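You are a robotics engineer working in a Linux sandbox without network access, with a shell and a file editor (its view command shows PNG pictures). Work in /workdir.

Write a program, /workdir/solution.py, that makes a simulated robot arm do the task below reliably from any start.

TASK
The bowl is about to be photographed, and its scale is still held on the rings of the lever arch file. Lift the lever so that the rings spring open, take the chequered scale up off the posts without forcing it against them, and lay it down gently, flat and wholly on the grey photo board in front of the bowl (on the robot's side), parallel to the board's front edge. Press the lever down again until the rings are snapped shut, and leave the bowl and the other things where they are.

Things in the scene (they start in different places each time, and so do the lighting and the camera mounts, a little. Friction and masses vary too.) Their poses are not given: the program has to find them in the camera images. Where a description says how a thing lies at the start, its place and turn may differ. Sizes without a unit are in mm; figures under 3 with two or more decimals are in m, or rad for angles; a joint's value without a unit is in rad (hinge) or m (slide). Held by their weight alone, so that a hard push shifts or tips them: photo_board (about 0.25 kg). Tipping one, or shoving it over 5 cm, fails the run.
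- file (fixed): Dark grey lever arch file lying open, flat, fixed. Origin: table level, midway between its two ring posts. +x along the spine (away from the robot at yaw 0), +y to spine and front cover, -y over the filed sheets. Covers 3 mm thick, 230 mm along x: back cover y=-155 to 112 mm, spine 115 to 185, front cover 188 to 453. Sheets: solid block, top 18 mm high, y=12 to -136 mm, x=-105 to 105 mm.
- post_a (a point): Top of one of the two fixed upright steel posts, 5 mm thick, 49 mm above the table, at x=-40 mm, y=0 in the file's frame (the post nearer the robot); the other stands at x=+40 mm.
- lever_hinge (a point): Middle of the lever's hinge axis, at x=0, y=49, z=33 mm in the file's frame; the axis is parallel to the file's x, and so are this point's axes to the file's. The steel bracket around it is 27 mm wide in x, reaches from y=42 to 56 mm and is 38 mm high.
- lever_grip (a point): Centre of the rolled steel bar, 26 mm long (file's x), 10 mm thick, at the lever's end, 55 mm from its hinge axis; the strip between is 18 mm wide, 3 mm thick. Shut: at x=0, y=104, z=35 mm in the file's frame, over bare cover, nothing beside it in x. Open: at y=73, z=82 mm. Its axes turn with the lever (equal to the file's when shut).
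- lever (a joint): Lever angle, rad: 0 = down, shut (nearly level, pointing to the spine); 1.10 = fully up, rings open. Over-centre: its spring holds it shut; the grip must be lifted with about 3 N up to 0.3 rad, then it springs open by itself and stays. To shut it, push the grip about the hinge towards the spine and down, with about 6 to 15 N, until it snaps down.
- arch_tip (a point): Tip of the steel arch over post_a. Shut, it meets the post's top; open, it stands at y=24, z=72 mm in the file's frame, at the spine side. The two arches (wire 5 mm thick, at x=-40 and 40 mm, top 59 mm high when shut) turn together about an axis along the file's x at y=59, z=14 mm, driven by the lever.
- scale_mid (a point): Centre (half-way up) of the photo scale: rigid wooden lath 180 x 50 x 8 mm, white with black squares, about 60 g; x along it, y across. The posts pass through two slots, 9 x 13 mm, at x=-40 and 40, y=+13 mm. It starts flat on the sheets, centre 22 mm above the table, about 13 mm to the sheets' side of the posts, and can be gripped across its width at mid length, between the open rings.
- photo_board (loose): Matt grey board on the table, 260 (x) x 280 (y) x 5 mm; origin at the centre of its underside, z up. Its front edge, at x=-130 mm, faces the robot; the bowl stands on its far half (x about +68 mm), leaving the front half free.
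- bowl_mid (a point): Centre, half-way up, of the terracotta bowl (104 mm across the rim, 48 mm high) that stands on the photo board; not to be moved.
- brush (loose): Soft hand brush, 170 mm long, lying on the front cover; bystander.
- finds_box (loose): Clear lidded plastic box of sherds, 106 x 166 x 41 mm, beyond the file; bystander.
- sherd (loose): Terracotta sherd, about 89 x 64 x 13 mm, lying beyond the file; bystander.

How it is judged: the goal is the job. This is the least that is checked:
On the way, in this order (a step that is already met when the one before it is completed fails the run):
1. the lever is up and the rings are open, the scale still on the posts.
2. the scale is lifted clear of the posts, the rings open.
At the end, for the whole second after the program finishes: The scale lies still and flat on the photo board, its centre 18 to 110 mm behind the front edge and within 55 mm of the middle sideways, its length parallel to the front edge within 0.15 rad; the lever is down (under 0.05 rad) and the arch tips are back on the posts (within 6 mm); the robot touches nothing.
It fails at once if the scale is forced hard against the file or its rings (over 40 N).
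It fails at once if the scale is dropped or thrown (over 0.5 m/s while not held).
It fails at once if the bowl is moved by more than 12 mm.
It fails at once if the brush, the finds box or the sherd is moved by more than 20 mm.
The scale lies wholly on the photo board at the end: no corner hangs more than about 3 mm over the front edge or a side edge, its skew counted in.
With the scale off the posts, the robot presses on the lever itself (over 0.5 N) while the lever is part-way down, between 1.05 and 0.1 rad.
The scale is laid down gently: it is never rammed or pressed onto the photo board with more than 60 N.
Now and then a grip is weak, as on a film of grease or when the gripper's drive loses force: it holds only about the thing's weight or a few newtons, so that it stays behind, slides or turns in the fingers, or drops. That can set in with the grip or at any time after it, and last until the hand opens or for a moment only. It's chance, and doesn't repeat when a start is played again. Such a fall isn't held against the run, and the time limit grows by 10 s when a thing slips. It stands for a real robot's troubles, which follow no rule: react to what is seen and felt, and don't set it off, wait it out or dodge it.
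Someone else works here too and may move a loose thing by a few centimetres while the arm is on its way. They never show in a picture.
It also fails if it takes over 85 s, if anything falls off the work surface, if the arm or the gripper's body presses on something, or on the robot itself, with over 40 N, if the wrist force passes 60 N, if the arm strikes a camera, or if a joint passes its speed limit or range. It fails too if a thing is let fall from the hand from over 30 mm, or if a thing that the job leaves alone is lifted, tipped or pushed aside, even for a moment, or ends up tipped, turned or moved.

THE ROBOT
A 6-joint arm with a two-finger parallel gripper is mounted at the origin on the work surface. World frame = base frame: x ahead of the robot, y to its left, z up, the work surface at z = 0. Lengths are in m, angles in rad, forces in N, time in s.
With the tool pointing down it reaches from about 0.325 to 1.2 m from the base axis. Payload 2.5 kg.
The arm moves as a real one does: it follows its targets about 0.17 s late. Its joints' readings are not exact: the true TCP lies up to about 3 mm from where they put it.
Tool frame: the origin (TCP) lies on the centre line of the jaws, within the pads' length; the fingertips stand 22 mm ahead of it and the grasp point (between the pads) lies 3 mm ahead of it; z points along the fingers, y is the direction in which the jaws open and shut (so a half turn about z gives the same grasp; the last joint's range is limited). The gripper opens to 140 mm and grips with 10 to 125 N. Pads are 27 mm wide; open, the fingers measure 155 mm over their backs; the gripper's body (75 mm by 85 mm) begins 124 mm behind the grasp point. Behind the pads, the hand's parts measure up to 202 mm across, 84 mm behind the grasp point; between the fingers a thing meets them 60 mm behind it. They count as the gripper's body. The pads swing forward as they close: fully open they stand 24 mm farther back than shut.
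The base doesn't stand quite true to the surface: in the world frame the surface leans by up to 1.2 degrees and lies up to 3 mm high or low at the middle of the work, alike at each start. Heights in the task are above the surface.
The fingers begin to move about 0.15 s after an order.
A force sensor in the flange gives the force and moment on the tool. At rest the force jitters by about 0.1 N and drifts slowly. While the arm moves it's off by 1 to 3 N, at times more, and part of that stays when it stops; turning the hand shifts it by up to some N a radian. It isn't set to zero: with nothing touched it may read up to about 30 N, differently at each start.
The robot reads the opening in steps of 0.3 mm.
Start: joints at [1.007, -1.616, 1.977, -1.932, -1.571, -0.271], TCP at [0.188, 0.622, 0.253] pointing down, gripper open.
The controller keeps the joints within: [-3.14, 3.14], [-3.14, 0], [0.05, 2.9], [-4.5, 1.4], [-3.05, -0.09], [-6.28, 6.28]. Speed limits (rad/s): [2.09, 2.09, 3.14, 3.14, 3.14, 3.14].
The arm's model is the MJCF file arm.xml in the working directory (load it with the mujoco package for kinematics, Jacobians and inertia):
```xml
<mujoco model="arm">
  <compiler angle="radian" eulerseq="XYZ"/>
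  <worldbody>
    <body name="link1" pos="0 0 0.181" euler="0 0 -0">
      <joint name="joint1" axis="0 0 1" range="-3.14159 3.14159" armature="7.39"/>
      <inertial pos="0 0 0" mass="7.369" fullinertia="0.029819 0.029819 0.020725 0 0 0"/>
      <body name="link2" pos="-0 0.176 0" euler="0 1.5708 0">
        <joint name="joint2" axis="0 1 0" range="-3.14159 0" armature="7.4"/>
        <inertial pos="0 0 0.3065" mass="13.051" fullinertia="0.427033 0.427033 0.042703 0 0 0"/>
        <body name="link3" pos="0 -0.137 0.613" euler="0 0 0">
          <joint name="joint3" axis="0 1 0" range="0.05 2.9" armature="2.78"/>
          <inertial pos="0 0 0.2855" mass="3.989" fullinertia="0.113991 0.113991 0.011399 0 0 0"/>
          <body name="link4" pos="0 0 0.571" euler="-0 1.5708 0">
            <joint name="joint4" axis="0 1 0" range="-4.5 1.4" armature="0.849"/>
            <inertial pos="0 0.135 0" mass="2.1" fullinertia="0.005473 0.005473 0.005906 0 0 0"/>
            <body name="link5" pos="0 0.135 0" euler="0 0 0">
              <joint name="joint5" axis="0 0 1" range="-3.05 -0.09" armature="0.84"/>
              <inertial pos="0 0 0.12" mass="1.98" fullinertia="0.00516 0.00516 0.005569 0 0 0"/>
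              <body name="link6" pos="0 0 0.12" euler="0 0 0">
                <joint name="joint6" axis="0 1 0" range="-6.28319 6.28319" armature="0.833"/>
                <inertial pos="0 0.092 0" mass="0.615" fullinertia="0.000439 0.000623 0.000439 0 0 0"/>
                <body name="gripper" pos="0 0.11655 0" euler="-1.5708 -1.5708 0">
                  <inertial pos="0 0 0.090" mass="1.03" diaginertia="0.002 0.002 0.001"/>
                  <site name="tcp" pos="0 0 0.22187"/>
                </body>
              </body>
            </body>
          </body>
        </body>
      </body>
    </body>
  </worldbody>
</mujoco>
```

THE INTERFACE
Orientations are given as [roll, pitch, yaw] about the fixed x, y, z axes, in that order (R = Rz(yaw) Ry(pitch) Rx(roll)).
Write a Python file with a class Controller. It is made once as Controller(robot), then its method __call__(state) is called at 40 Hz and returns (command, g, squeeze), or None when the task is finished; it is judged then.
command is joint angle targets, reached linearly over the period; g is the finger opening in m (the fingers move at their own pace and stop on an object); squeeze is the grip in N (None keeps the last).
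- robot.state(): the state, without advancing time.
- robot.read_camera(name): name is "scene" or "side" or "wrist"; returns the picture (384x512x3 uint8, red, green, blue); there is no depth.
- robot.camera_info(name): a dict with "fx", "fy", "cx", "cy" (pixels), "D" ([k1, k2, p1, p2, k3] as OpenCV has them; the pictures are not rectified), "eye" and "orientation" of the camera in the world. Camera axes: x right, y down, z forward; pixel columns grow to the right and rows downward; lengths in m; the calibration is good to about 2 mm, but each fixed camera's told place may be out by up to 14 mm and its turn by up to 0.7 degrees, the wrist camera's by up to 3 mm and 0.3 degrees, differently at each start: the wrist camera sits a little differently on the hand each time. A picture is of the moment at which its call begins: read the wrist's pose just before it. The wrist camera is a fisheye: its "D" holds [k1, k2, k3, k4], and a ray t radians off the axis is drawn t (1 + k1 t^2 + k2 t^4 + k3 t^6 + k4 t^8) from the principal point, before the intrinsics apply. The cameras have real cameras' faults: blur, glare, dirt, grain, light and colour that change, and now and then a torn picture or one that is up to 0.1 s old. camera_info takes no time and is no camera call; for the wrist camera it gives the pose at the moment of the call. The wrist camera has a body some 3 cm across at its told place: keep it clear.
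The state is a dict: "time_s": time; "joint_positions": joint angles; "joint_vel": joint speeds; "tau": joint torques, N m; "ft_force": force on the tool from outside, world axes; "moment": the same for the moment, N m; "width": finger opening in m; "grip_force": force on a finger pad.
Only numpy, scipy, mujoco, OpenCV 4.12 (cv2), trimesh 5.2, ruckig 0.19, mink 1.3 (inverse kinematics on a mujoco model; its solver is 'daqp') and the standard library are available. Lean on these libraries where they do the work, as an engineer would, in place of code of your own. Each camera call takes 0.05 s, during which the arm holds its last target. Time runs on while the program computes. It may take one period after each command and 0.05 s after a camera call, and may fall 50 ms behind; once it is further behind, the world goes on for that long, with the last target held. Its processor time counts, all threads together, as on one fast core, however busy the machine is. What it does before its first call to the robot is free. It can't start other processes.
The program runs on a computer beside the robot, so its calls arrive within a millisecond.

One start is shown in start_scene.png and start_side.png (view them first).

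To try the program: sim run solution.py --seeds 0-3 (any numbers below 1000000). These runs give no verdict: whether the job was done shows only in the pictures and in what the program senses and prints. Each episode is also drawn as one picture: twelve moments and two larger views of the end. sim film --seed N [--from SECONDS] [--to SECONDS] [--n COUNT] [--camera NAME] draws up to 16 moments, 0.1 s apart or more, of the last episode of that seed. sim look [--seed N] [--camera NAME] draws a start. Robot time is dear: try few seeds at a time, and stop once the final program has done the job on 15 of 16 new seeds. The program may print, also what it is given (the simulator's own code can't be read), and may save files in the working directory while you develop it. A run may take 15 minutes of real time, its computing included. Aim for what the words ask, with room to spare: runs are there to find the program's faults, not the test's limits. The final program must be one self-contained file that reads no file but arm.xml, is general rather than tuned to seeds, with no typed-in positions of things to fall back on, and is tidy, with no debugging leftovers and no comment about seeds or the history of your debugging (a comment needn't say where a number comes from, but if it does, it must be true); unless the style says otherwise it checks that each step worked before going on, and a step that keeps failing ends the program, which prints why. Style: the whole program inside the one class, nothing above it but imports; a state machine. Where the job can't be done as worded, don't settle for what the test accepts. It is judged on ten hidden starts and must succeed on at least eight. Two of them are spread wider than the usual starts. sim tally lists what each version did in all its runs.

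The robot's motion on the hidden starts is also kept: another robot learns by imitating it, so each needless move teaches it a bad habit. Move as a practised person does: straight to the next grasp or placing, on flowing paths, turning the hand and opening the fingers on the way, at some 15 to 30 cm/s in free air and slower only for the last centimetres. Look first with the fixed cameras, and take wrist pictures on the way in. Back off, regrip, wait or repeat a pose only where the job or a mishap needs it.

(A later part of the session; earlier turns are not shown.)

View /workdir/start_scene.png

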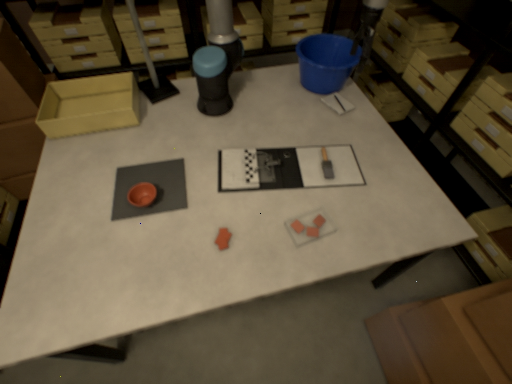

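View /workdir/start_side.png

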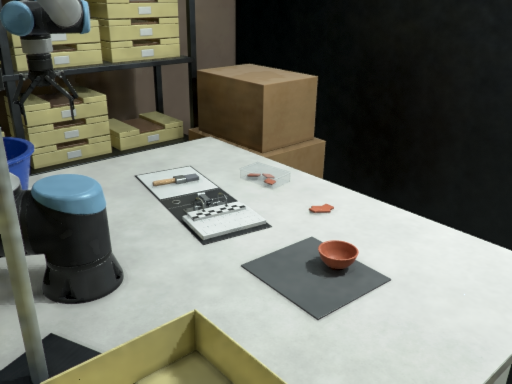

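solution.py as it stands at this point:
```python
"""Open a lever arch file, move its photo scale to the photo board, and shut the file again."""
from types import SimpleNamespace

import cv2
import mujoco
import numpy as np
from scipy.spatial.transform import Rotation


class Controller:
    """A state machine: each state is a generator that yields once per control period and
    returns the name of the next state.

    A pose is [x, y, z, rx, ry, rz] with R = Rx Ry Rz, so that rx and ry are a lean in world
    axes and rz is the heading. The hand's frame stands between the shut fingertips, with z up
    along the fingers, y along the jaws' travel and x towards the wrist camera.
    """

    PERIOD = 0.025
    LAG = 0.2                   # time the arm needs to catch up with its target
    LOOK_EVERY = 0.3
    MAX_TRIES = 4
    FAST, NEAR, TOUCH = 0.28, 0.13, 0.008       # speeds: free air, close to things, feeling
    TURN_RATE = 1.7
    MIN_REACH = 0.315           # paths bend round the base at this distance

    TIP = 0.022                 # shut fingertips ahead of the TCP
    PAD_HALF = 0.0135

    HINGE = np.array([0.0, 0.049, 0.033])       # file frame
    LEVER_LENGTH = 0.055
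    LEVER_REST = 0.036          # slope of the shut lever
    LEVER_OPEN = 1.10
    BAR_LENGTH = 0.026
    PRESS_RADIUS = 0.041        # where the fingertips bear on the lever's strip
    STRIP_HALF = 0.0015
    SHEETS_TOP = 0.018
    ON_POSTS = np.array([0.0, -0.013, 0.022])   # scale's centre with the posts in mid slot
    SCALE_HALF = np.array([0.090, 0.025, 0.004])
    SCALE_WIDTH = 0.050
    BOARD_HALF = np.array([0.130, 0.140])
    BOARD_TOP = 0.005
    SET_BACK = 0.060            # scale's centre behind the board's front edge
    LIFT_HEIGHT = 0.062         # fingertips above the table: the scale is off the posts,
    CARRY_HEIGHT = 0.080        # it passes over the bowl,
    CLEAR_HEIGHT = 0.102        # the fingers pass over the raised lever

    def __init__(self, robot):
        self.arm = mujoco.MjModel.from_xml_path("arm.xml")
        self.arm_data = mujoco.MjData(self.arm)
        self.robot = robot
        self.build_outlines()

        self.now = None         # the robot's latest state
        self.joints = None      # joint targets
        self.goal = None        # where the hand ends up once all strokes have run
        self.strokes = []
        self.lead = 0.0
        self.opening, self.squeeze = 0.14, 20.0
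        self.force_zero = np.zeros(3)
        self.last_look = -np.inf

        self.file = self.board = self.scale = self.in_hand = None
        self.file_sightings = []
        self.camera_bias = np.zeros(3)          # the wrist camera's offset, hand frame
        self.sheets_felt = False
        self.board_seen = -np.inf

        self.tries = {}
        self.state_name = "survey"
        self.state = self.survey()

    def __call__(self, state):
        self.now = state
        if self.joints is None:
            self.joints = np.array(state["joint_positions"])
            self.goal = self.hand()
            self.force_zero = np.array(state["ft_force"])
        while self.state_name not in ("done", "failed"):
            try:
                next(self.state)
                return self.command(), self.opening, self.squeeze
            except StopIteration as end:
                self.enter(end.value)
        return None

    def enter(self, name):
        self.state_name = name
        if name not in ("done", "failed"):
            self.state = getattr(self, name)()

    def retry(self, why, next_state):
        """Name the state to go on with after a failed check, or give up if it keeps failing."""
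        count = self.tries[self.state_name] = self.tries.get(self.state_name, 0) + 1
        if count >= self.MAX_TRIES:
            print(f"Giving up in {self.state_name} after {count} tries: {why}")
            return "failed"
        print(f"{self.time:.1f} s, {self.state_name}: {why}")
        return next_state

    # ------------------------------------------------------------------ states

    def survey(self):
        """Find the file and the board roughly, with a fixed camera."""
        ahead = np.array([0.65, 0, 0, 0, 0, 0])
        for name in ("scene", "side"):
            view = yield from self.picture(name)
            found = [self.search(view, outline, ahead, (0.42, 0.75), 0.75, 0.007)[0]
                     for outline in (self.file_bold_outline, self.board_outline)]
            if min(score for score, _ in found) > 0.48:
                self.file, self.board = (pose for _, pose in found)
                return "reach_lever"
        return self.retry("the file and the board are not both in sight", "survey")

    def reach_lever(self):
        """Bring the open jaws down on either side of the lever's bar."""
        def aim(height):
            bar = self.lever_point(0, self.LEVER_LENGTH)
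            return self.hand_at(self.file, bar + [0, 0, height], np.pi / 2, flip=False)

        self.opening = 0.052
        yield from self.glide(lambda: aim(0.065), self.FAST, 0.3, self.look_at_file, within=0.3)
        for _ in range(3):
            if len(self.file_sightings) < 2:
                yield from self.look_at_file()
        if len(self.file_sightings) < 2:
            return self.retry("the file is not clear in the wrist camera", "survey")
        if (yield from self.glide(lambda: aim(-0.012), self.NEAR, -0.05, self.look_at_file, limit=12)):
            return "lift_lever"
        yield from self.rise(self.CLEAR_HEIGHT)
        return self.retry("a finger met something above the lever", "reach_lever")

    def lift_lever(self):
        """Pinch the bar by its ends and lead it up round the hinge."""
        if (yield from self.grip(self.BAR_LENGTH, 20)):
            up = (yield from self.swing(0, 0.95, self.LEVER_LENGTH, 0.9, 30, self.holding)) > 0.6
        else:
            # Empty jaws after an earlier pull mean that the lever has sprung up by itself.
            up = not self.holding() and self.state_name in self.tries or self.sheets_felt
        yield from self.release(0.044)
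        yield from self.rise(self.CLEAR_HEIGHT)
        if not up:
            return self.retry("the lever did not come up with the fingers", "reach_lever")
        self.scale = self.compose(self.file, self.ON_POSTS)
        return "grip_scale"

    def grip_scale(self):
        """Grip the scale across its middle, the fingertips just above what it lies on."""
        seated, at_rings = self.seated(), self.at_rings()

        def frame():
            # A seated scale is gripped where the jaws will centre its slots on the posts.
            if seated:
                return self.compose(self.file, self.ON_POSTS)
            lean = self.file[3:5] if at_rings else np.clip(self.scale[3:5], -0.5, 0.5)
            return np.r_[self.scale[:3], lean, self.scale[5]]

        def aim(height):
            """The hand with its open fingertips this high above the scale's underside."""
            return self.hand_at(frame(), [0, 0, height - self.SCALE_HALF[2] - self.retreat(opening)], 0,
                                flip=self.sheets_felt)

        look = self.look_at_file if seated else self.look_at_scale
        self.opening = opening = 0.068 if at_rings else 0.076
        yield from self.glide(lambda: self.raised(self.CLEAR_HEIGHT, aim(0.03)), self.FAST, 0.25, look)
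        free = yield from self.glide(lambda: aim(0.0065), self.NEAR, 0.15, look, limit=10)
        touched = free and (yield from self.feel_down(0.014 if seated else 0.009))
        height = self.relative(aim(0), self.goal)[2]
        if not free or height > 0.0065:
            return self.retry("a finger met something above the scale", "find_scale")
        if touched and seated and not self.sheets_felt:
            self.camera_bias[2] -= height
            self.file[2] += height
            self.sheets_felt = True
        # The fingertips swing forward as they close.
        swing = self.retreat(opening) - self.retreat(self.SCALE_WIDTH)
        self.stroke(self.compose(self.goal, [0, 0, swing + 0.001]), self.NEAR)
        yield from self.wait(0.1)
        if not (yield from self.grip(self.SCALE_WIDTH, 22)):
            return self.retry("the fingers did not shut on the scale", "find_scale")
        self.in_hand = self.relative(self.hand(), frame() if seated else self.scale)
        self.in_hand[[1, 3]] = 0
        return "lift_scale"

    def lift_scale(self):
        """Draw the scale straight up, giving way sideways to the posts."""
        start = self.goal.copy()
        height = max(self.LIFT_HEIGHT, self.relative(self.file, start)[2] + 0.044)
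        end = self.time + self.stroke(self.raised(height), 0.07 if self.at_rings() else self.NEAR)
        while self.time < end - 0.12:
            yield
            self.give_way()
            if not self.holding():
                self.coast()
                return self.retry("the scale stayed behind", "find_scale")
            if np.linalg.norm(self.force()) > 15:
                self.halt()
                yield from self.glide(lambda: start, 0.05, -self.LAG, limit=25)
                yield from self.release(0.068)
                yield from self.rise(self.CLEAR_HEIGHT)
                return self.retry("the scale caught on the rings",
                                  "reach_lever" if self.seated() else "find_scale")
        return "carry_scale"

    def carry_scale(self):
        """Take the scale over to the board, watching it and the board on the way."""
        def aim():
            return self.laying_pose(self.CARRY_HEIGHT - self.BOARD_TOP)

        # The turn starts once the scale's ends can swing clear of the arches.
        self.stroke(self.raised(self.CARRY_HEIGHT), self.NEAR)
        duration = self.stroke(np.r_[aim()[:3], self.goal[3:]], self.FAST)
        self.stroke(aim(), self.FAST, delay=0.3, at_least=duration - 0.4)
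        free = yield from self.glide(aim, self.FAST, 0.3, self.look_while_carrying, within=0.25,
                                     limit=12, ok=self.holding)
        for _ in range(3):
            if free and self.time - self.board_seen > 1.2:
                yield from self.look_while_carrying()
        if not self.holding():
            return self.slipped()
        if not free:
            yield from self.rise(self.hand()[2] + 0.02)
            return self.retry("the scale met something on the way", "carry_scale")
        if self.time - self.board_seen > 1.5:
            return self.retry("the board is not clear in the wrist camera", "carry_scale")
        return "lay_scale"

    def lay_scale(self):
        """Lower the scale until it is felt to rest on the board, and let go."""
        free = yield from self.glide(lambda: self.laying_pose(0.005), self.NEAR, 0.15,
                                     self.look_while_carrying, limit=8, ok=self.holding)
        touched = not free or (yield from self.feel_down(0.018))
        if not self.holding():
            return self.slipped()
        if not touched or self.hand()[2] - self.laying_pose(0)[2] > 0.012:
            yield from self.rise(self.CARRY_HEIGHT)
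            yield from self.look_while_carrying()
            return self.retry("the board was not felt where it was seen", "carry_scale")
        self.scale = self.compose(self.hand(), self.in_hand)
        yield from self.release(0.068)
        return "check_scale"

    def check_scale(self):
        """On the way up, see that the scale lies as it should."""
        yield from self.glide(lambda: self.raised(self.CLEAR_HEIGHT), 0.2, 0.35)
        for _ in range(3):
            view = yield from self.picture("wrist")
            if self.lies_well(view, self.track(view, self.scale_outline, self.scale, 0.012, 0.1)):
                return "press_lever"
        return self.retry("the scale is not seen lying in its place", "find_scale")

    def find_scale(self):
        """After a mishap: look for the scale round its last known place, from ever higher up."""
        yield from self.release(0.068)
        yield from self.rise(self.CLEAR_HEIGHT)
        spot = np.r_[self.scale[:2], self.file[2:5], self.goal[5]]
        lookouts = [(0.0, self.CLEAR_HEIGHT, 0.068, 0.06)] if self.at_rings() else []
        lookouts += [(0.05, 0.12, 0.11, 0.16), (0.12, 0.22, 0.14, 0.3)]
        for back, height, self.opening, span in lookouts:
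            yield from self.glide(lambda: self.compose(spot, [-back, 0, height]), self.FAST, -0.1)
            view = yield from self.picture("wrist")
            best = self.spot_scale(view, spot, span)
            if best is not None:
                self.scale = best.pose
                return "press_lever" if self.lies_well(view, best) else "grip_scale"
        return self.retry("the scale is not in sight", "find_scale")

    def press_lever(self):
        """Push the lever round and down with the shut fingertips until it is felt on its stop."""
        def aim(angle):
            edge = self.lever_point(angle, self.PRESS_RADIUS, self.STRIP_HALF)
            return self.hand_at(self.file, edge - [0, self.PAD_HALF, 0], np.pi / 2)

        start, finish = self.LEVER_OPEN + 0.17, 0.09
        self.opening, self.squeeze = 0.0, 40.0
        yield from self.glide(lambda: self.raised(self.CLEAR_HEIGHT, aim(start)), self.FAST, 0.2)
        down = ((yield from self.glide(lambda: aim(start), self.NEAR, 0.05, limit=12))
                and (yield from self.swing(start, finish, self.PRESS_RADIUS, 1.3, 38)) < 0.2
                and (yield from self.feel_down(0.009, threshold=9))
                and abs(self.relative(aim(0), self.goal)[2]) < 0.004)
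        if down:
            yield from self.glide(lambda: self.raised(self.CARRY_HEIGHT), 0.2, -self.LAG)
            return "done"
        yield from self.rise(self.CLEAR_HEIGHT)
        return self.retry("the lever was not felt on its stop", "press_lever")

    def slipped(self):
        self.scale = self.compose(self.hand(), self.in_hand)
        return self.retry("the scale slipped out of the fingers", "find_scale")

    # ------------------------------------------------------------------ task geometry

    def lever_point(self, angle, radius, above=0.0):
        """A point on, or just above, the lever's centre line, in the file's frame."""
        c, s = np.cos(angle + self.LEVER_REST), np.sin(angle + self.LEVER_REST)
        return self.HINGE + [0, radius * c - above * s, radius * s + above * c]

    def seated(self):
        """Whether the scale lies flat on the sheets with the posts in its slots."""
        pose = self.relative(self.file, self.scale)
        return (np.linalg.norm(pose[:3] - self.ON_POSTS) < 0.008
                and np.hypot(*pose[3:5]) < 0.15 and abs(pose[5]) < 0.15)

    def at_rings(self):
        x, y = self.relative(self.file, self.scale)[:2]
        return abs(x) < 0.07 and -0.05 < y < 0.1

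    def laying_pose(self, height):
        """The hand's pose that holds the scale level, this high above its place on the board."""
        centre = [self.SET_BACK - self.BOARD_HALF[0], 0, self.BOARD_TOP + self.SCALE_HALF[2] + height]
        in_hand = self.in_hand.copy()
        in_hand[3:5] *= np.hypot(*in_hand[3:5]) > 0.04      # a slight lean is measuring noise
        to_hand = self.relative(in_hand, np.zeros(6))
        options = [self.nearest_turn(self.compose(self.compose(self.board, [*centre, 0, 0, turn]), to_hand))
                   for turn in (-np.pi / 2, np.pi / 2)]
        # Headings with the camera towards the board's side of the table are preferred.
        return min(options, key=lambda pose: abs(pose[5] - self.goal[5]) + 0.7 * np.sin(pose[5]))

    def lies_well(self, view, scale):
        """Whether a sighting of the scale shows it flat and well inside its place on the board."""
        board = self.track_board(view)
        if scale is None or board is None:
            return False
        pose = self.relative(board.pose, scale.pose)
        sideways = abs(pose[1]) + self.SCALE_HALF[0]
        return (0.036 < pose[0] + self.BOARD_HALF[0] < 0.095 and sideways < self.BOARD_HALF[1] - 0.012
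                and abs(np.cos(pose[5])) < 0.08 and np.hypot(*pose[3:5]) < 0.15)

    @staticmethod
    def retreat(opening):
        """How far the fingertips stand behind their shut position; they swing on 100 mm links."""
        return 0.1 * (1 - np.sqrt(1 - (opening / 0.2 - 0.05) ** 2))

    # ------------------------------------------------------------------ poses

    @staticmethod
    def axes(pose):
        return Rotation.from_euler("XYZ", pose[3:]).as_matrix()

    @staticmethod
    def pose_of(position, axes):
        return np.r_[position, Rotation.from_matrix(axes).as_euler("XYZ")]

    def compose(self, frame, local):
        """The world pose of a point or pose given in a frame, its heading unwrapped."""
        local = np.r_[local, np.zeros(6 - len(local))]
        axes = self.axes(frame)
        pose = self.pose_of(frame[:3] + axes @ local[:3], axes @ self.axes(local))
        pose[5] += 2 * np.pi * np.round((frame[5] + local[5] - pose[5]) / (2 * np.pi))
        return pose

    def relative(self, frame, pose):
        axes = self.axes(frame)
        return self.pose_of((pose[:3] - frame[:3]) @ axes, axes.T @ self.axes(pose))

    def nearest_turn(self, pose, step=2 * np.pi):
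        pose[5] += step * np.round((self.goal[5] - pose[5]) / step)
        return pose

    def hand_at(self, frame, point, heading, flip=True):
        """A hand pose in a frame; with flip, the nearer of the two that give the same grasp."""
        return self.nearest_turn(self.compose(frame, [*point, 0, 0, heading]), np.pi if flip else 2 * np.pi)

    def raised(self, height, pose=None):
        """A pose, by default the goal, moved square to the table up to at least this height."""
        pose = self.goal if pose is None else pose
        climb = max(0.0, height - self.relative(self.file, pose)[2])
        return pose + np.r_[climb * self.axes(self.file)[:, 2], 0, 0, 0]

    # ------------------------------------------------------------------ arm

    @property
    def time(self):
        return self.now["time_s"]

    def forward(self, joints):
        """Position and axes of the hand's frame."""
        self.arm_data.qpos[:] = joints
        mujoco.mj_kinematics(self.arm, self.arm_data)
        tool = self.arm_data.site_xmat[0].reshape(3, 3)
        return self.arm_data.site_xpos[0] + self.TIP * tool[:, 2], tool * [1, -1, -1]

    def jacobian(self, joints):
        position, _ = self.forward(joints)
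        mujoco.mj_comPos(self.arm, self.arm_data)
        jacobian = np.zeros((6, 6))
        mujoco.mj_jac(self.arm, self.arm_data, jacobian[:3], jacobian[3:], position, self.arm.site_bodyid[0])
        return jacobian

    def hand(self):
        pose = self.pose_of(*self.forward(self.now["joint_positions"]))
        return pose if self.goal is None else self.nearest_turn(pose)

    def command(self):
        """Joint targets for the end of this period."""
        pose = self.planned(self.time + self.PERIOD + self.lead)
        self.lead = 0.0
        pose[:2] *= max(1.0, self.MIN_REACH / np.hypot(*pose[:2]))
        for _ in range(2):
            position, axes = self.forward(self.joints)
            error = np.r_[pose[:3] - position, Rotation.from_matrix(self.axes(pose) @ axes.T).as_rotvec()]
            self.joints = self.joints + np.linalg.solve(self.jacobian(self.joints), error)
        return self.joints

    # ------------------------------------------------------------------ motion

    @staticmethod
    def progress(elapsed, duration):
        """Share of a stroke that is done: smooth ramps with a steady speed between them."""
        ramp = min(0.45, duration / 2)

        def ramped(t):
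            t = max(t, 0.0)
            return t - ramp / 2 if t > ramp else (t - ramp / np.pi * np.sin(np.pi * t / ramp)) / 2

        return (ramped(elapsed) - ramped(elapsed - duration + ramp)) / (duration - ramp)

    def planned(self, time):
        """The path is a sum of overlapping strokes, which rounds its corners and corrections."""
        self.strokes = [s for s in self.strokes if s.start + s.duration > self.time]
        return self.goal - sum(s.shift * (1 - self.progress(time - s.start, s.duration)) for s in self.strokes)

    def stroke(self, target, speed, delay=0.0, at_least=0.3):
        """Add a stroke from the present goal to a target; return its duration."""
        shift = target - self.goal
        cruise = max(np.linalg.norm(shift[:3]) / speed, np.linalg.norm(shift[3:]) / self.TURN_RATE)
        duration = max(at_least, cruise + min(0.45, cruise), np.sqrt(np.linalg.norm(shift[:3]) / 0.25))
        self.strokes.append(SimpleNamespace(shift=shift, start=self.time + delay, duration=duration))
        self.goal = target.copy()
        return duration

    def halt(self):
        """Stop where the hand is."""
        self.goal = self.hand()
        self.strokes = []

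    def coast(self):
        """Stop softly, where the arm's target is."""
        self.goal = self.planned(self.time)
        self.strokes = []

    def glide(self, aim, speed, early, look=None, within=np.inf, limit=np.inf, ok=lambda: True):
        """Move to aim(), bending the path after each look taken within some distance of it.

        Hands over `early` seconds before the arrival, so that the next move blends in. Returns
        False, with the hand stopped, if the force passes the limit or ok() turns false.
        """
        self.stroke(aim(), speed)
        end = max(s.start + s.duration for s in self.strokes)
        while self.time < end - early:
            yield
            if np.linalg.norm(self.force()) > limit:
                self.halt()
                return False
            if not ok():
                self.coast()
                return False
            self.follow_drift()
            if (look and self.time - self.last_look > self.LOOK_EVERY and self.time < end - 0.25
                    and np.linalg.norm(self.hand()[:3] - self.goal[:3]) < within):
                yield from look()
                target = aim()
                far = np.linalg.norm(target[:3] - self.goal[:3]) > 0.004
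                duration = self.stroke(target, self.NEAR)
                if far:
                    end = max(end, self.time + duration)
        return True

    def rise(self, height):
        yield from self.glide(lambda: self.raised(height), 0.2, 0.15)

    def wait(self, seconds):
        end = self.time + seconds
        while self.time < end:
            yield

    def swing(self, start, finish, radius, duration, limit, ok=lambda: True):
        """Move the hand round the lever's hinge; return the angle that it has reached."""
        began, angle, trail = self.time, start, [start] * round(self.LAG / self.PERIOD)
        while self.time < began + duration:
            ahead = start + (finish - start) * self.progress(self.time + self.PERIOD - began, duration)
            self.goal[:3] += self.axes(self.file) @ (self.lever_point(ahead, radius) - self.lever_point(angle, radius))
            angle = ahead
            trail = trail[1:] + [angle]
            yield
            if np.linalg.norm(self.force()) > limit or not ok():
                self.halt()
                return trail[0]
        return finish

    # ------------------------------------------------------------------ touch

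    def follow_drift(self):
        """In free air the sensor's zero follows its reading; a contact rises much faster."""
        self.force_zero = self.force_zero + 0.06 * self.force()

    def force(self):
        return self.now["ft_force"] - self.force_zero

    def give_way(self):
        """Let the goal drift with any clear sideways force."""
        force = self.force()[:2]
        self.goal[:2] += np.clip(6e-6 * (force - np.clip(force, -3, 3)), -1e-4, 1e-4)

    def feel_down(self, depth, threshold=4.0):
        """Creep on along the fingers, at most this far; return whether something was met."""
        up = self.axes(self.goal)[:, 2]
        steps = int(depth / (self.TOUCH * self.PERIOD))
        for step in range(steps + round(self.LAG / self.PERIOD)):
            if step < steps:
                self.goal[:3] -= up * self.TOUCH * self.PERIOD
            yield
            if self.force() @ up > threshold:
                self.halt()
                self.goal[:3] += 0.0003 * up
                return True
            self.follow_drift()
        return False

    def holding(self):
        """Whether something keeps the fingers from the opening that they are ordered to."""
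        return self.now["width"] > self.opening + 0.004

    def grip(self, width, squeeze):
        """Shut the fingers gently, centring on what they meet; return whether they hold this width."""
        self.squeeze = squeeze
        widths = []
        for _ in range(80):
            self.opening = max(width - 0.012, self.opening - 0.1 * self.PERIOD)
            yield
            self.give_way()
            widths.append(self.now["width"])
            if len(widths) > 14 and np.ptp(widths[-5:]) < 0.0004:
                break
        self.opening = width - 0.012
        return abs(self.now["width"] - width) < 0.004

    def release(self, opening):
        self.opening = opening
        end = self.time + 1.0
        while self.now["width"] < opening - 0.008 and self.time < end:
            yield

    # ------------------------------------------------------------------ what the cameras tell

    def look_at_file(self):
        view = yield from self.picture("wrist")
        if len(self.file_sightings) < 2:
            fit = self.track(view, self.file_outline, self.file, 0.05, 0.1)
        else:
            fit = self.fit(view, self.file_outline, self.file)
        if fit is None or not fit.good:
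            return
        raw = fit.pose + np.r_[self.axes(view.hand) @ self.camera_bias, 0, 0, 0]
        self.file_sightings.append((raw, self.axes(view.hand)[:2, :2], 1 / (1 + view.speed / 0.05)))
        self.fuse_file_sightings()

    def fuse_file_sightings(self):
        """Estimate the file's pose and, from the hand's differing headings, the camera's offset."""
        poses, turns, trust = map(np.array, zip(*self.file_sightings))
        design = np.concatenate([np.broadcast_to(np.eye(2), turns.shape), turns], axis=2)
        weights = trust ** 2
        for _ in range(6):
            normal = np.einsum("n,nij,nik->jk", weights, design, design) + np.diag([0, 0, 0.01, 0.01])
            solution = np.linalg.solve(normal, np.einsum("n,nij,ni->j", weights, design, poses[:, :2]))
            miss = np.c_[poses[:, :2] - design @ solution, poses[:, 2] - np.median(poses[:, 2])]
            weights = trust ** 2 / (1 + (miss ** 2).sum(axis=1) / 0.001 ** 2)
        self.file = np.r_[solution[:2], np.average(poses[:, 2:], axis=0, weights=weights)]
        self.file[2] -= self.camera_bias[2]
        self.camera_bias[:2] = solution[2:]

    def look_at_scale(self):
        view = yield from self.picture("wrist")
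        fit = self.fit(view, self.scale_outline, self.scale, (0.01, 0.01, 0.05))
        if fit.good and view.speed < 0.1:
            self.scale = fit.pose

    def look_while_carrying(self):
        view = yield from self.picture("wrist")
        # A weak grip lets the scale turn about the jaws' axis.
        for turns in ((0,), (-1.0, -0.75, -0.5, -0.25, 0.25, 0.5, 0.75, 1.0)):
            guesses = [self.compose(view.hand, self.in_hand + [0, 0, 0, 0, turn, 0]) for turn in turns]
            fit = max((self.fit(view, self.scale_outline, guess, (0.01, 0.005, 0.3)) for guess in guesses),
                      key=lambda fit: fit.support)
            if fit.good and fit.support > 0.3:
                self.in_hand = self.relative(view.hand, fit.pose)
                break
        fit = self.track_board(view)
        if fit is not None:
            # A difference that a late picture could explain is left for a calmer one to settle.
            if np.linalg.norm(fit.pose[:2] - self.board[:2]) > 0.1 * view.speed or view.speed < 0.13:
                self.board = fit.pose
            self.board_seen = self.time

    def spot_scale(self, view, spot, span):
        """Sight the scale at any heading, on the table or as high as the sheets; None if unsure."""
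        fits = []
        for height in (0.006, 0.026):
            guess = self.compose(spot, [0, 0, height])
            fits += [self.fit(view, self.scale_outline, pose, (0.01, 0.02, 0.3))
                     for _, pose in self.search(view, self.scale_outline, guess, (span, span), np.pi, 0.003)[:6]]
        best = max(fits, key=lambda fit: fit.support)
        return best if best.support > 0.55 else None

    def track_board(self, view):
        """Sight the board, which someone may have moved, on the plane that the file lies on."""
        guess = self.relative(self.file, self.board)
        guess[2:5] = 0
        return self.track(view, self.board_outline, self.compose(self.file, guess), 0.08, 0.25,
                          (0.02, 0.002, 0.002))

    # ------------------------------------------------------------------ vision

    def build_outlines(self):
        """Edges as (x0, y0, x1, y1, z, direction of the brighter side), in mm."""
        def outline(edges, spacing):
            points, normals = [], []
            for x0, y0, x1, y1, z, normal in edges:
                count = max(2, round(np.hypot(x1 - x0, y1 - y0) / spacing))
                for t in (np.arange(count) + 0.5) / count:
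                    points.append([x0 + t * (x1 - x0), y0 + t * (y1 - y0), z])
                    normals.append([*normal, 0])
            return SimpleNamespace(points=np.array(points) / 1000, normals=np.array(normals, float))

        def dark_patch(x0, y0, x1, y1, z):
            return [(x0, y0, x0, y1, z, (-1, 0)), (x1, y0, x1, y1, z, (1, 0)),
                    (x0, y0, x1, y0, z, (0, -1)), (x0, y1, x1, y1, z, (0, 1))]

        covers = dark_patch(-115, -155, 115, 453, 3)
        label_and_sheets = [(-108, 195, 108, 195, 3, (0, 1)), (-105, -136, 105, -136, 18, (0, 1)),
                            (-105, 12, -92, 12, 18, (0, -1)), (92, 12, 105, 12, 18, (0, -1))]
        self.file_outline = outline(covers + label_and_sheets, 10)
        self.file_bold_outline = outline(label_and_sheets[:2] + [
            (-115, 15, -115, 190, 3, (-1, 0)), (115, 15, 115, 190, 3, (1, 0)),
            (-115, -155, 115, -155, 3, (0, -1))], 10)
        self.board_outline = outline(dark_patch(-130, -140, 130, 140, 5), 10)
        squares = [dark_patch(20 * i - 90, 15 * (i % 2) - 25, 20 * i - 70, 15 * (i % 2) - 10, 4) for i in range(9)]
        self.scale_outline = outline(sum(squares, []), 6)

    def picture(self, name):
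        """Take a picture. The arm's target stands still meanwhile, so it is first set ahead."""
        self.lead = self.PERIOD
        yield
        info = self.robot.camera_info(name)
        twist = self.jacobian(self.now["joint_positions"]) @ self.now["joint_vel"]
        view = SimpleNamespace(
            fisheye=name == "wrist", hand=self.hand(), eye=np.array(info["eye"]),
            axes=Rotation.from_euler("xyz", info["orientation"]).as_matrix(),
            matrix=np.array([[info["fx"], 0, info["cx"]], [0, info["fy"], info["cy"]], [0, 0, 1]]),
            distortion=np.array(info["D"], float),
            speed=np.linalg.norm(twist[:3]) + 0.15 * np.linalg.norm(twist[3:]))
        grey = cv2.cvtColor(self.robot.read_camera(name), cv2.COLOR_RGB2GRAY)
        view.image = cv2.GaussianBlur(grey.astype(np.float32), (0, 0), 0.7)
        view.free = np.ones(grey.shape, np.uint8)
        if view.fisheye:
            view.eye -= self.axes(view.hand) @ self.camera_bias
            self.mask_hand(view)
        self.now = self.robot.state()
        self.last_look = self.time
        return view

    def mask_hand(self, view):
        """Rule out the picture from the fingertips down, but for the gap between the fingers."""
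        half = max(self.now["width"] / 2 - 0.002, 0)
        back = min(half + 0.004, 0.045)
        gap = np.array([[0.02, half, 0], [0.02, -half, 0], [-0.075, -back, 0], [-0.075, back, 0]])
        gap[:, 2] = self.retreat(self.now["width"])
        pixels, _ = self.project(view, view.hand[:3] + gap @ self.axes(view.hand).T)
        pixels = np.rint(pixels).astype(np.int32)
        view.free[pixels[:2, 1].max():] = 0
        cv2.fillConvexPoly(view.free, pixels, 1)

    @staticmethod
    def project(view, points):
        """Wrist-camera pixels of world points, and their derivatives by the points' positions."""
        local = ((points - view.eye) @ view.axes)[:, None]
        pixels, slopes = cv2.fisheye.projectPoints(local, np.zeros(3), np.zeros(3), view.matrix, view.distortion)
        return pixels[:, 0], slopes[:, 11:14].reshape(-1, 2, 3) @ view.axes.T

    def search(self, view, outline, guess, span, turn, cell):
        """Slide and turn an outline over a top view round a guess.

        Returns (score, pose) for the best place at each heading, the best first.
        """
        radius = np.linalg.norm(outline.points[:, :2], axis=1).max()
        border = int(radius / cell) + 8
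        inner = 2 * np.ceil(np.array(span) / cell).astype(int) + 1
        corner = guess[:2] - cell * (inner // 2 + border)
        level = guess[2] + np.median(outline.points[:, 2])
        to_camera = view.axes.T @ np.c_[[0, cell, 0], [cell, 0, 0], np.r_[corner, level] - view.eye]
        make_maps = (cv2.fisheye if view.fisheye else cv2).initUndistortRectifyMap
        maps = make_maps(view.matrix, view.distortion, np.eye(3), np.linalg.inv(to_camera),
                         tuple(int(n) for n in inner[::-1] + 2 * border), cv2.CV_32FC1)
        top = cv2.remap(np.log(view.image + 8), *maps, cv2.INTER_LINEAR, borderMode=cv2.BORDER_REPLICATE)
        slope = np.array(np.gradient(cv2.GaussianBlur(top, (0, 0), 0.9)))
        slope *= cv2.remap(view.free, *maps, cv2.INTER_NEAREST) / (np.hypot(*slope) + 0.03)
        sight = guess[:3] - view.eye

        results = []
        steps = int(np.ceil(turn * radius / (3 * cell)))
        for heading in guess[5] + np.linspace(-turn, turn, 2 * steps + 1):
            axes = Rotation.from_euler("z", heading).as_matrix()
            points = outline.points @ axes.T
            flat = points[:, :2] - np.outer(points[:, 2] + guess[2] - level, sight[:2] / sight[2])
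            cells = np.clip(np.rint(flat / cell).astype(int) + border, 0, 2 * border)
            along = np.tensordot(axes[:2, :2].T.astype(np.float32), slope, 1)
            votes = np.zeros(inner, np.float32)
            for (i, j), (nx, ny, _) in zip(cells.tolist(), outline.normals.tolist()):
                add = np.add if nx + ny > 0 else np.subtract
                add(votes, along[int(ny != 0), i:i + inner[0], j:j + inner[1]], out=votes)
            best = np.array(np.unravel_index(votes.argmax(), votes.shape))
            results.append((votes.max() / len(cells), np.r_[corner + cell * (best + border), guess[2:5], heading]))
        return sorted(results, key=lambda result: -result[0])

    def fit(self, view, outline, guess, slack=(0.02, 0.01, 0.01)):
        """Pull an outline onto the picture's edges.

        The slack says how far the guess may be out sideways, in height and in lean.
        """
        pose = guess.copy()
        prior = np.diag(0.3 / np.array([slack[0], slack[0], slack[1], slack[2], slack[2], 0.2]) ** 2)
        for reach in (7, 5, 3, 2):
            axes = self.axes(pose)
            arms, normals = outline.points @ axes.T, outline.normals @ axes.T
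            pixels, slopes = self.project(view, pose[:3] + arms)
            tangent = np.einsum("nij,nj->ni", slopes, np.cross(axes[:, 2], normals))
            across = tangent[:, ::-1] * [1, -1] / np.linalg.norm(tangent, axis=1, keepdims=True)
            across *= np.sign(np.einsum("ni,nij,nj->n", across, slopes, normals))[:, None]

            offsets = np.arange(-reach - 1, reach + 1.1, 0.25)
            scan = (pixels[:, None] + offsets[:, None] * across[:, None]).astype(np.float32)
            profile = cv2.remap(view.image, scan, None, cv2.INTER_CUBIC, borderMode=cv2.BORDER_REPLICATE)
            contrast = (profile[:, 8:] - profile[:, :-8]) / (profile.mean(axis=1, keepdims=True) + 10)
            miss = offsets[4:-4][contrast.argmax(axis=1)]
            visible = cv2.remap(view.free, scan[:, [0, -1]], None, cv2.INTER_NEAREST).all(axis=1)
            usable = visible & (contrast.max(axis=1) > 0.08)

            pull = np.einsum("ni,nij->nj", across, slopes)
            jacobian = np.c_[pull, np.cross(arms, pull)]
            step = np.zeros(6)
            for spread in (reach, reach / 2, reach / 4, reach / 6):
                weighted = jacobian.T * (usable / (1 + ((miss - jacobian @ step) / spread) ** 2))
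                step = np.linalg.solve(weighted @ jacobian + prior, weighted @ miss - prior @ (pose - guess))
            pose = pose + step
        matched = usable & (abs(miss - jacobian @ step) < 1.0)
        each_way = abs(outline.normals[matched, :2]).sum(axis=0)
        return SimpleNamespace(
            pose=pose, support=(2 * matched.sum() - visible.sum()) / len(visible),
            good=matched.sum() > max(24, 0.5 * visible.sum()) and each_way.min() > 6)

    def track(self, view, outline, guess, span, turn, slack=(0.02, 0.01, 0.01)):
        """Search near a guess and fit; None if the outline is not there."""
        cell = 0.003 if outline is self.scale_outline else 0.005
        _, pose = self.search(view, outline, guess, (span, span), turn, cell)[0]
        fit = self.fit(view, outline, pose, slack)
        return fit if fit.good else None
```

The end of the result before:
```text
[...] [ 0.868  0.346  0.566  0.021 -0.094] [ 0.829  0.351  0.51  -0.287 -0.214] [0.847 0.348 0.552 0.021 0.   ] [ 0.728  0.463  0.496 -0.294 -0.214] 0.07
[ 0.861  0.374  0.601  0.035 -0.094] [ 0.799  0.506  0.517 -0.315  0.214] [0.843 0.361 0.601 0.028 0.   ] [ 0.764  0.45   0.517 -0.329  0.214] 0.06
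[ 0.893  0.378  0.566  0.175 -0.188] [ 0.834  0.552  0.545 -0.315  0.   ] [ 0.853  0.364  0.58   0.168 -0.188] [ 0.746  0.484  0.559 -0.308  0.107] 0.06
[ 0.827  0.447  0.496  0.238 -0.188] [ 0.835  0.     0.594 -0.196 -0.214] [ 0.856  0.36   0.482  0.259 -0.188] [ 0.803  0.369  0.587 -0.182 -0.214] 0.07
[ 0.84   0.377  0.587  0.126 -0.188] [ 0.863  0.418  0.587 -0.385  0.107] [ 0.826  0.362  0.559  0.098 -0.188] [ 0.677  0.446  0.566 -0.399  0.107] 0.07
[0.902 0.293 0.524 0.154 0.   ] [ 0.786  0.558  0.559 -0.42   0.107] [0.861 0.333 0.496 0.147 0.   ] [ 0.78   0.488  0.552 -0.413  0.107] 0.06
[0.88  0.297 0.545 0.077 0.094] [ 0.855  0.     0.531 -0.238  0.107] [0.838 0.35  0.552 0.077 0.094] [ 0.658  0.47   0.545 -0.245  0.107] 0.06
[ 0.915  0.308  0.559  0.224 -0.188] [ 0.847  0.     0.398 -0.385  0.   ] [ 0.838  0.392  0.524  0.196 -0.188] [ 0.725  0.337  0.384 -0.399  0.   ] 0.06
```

```bash
cd /workdir; cat > edl.py <<'E'
s=open('solution.py').read()
def rep(a,b):
    global s
    assert s.count(a)==1,(s.count(a),a); s=s.replace(a,b)
def between(a,b,new):
    global s
    i=s.index(a);j=s.index(b,i);s=s[:i]+new+s[j:]
def save(): open('solution.py','w').write(s); open('dbg.py','w').write(s+open('dbg_tail.py').read())
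E
python - <<'E'
from edl import *
between('        """Find the file and the board roughly','    def reach_lever','''        """Find the file and the board roughly, each with the fixed camera that shows it best."""
        ahead = np.array([0.65, 0, 0, 0, 0, 0])
        files, boards = [], []
        for name in ("scene", "side"):
            view = yield from self.picture(name)
            files += self.search(view, self.file_bold_outline, ahead, (0.42, 0.75), 0.75, 0.007)
            boards += self.search(view, self.board_outline, ahead, (0.42, 0.75), 0.75, 0.007)
        (file_score, file), (board_score, board) = (max(found, key=lambda f: f[0]) for found in (files, boards))
        if min(file_score, board_score) < 0.5:
            return self.retry("the file and the board are not both in sight", "survey")
        self.file, self.board = file, board
        return "reach_lever"

''')
rep("self.file, 0.05, 0.1)","self.file, 0.07, 0.12)")
save()
E
sim run dbg.py --seeds 1-4; python pl.py
```

View /workdir/m.png

```text
seed 1: ran (21.2 s)
  peaks (forces smoothed over 0.04 s; joint_speed as a share of its limit): {'wrist_N': 17.02, 'joint_speed': 0.52}
  printed:
    0.15 -> reach_lever [-0.2428  0.4871  0.2312] w 0.1401
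    3.10 -> lift_lever [-0.0002  0.104   0.0248] w 0.0520
    5.00 -> grip_scale [0.0001 0.0793 0.0711] w 0.0441
    8.57 -> lift_scale [ 0.     -0.013   0.0169] w 0.0486
    9.55 -> carry_scale [ 0.0001 -0.013   0.0561] w 0.0486
    11.93 -> lay_scale [-0.115  -0.5576  0.0749] w 0.0486
    13.55 -> check_scale [-0.1418 -0.6199  0.0065] w 0.0648
    14.22 -> press_lever [-0.1417 -0.6201  0.0645] w 0.0681
    19.90 -> done [0.0004 0.0747 0.0788] w 0.0000
    bias [-0.0006  0.0014 -0.0005] file [ 0.5421  0.2323 -0.0013 -0.009   0.0035  0.1977] in_hand [-0.0001  0.0002  0.0058  0.0184 -0.0025  0.0004]
    d/r_21671992.pkl
seed 2: ran (20.17 s)
  peaks (forces smoothed over 0.04 s; joint_speed as a share of its limit): {'wrist_N': 19.19, 'joint_speed': 0.52}
  printed:
    0.15 -> reach_lever [-0.4168  0.3549  0.2312] w 0.1401
    3.25 -> lift_lever [-0.0001  0.1039  0.0249] w 0.0520
    5.12 -> grip_scale [-0.0005  0.0792  0.0712] w 0.0441
    8.53 -> lift_scale [ 0.     -0.013   0.0169] w 0.0486
    9.50 -> carry_scale [ 0.0001 -0.013   0.0562] w 0.0486
    11.35 -> lay_scale [ 0.0713 -0.4157  0.0744] w 0.0486
    12.97 -> check_scale [ 0.0833 -0.4974  0.0049] w 0.0648
    13.65 -> press_lever [ 0.0835 -0.4975  0.063 ] w 0.0681
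    18.88 -> done [0.0004 0.0749 0.0788] w 0.0000
    bias [-0.0014 -0.0012 -0.0019] file [ 0.5309  0.1846 -0.0006 -0.0109  0.0028 -0.1834] in_hand [ 0.0004 -0.0001  0.0057  0.0014  0.0073 -0.0055]
    d/r_21672021.pkl
seed 3: ran (20.82 s)
  peaks (forces smoothed over 0.04 s; joint_speed as a share of its limit): {'wrist_N': 17.29, 'joint_speed': 0.52}
  printed:
    0.15 -> reach_lever [-0.3224  0.4263  0.2312] w 0.1401
    3.10 -> lift_lever [-0.0001  0.1038  0.0247] w 0.0520
    5.00 -> grip_scale [-0.0003  0.0793  0.0712] w 0.0441
    8.62 -> lift_scale [ 0.     -0.013   0.0169] w 0.0486
    9.60 -> carry_scale [ 0.0001 -0.013   0.0561] w 0.0496
    11.72 -> lay_scale [-0.0503 -0.4972  0.0747] w 0.0496
    13.40 -> check_scale [-0.0602 -0.5656  0.0058] w 0.0657
    14.07 -> press_lever [-0.0601 -0.5658  0.0639] w 0.0681
    19.52 -> done [0.0004 0.0748 0.0788] w 0.0000
    bias [ 0.0008 -0.0005 -0.0001] file [ 0.5081  0.1979 -0.0005 -0.0086  0.0005  0.0347] in_hand [-0.0004 -0.0002  0.0059 -0.0066 -0.0001  0.0013]
    d/r_21672145.pkl
seed 4: ran (20.8 s)
  peaks (forces smoothed over 0.04 s; joint_speed as a share of its limit): {'wrist_N': 16.73, 'joint_speed': 0.53}
  printed:
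    0.15 -> reach_lever [-0.5412  0.4096  0.2312] w 0.1401
    3.70 -> lift_lever [-0.0001  0.1038  0.0247] w 0.0520
    5.58 -> grip_scale [-0.0004  0.0793  0.0711] w 0.0441
    8.78 -> lift_scale [ 0.0001 -0.0129  0.0169] w 0.0486
    9.75 -> carry_scale [ 0.0001 -0.0129  0.0562] w 0.0486
    11.80 -> lay_scale [-0.136  -0.458   0.0734] w 0.0486
    13.53 -> check_scale [-0.1395 -0.5114  0.0056] w 0.0648
    14.20 -> press_lever [-0.1393 -0.5115  0.0637] w 0.0681
    19.50 -> done [0.0004 0.0748 0.0789] w 0.0000
    bias [ 0.0011 -0.0009 -0.0035] file [ 0.6591  0.1196 -0.0011 -0.0109  0.0069 -0.1824] in_hand [ 0.0002  0.0004  0.0054  0.0241  0.0073 -0.0017]
    d/r_21672022.pkl
seed 1 drawn, picture: /workdir/pics/film_31_1.png
seed 2 drawn, picture: /workdir/pics/film_31_2.png
seed 3 drawn, picture: /workdir/pics/film_31_3.png
seed 4 drawn, picture: /workdir/pics/film_31_4.png
4 run
2 1.25 reach_lever file [ 0.5098  0.1988 -0.0049  0.0018 -0.0021  0.0393] 0.25 True v 0.30
3 1.62 reach_lever file [ 0.5082  0.1974 -0.0044 -0.0003 -0.006   0.033 ] 0.35 True v 0.31
4 2.00 reach_lever file [ 0.5086  0.198  -0.0023 -0.0076 -0.      0.0327] 0.36 True v 0.30
5 2.40 reach_lever file [ 0.5087  0.1987 -0.0008 -0.011  -0.0042  0.0352] 0.37 True v 0.09
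6 2.77 reach_lever file [ 0.5084  0.1988 -0.0007 -0.0129 -0.0034  0.035 ] 0.33 True v 0.13
7 5.10 grip_scale file [ 0.5086  0.1988 -0.0006 -0.0083 -0.002   0.0352] 0.34 True v 0.12
8 5.47 grip_scale file [ 0.5077  0.1982 -0.0009 -0.0059 -0.0031  0.0269] 0.37 True v 0.23
9 5.85 grip_scale file [ 0.5089  0.1975  0.0012 -0.0078  0.0085  0.0322] 0.39 True v 0.35
10 6.22 grip_scale file [ 0.509   0.1981 -0.     -0.0045  0.0089  0.0179] 0.44 True v 0.30
11 6.60 grip_scale file [ 0.5084  0.1982  0.001  -0.0064  0.0171  0.0358] 0.55 True v 0.10
12 6.97 grip_scale file [ 0.5083  0.1975 -0.0005 -0.0027  0.0082  0.0373] 0.48 True v 0.13
13 11.15 carry_scale scale [-0.0006 -0.0002  0.0056  0.0026  0.0108 -0.0001] 0.8 True v 0.41
13 11.15 carry_scale board [ 0.5345 -0.3534  0.0048 -0.0114  0.0002  0.1798] 0.52 True v 0.41
14 11.55 carry_scale scale [-0.0004 -0.0001  0.0061  0.0142  0.0038  0.0011] 0.8 True v 0.42
14 11.55 carry_scale board [ 0.5351 -0.3555  0.0061 -0.0092  0.0006  0.1773] 0.48 True v 0.42
15 11.95 lay_scale scale [-0.0004 -0.0001  0.0061  0.0129 -0.0013  0.0022] 0.8 True v 0.23
15 11.95 lay_scale board [ 0.536  -0.3559  0.0056 -0.0088  0.0005  0.181 ] 0.37 True v 0.23
16 12.32 lay_scale scale [-0.0004 -0.0002  0.0059 -0.0066 -0.0001  0.0013] 0.73 True v 0.12
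16 12.32 lay_scale board [ 0.536  -0.3562  0.0053 -0.0087  0.0004  0.1833] 0.27 True v 0.12
17 14.07 check_scale scale [ 0.4677 -0.3686  0.0157 -0.0098  0.0071 -1.3865] 0.64 True v 0.19
17 14.07 check_scale board [ 0.5358 -0.3558  0.0066 -0.0088  0.0001  0.1812] 0.31 True v 0.19
```

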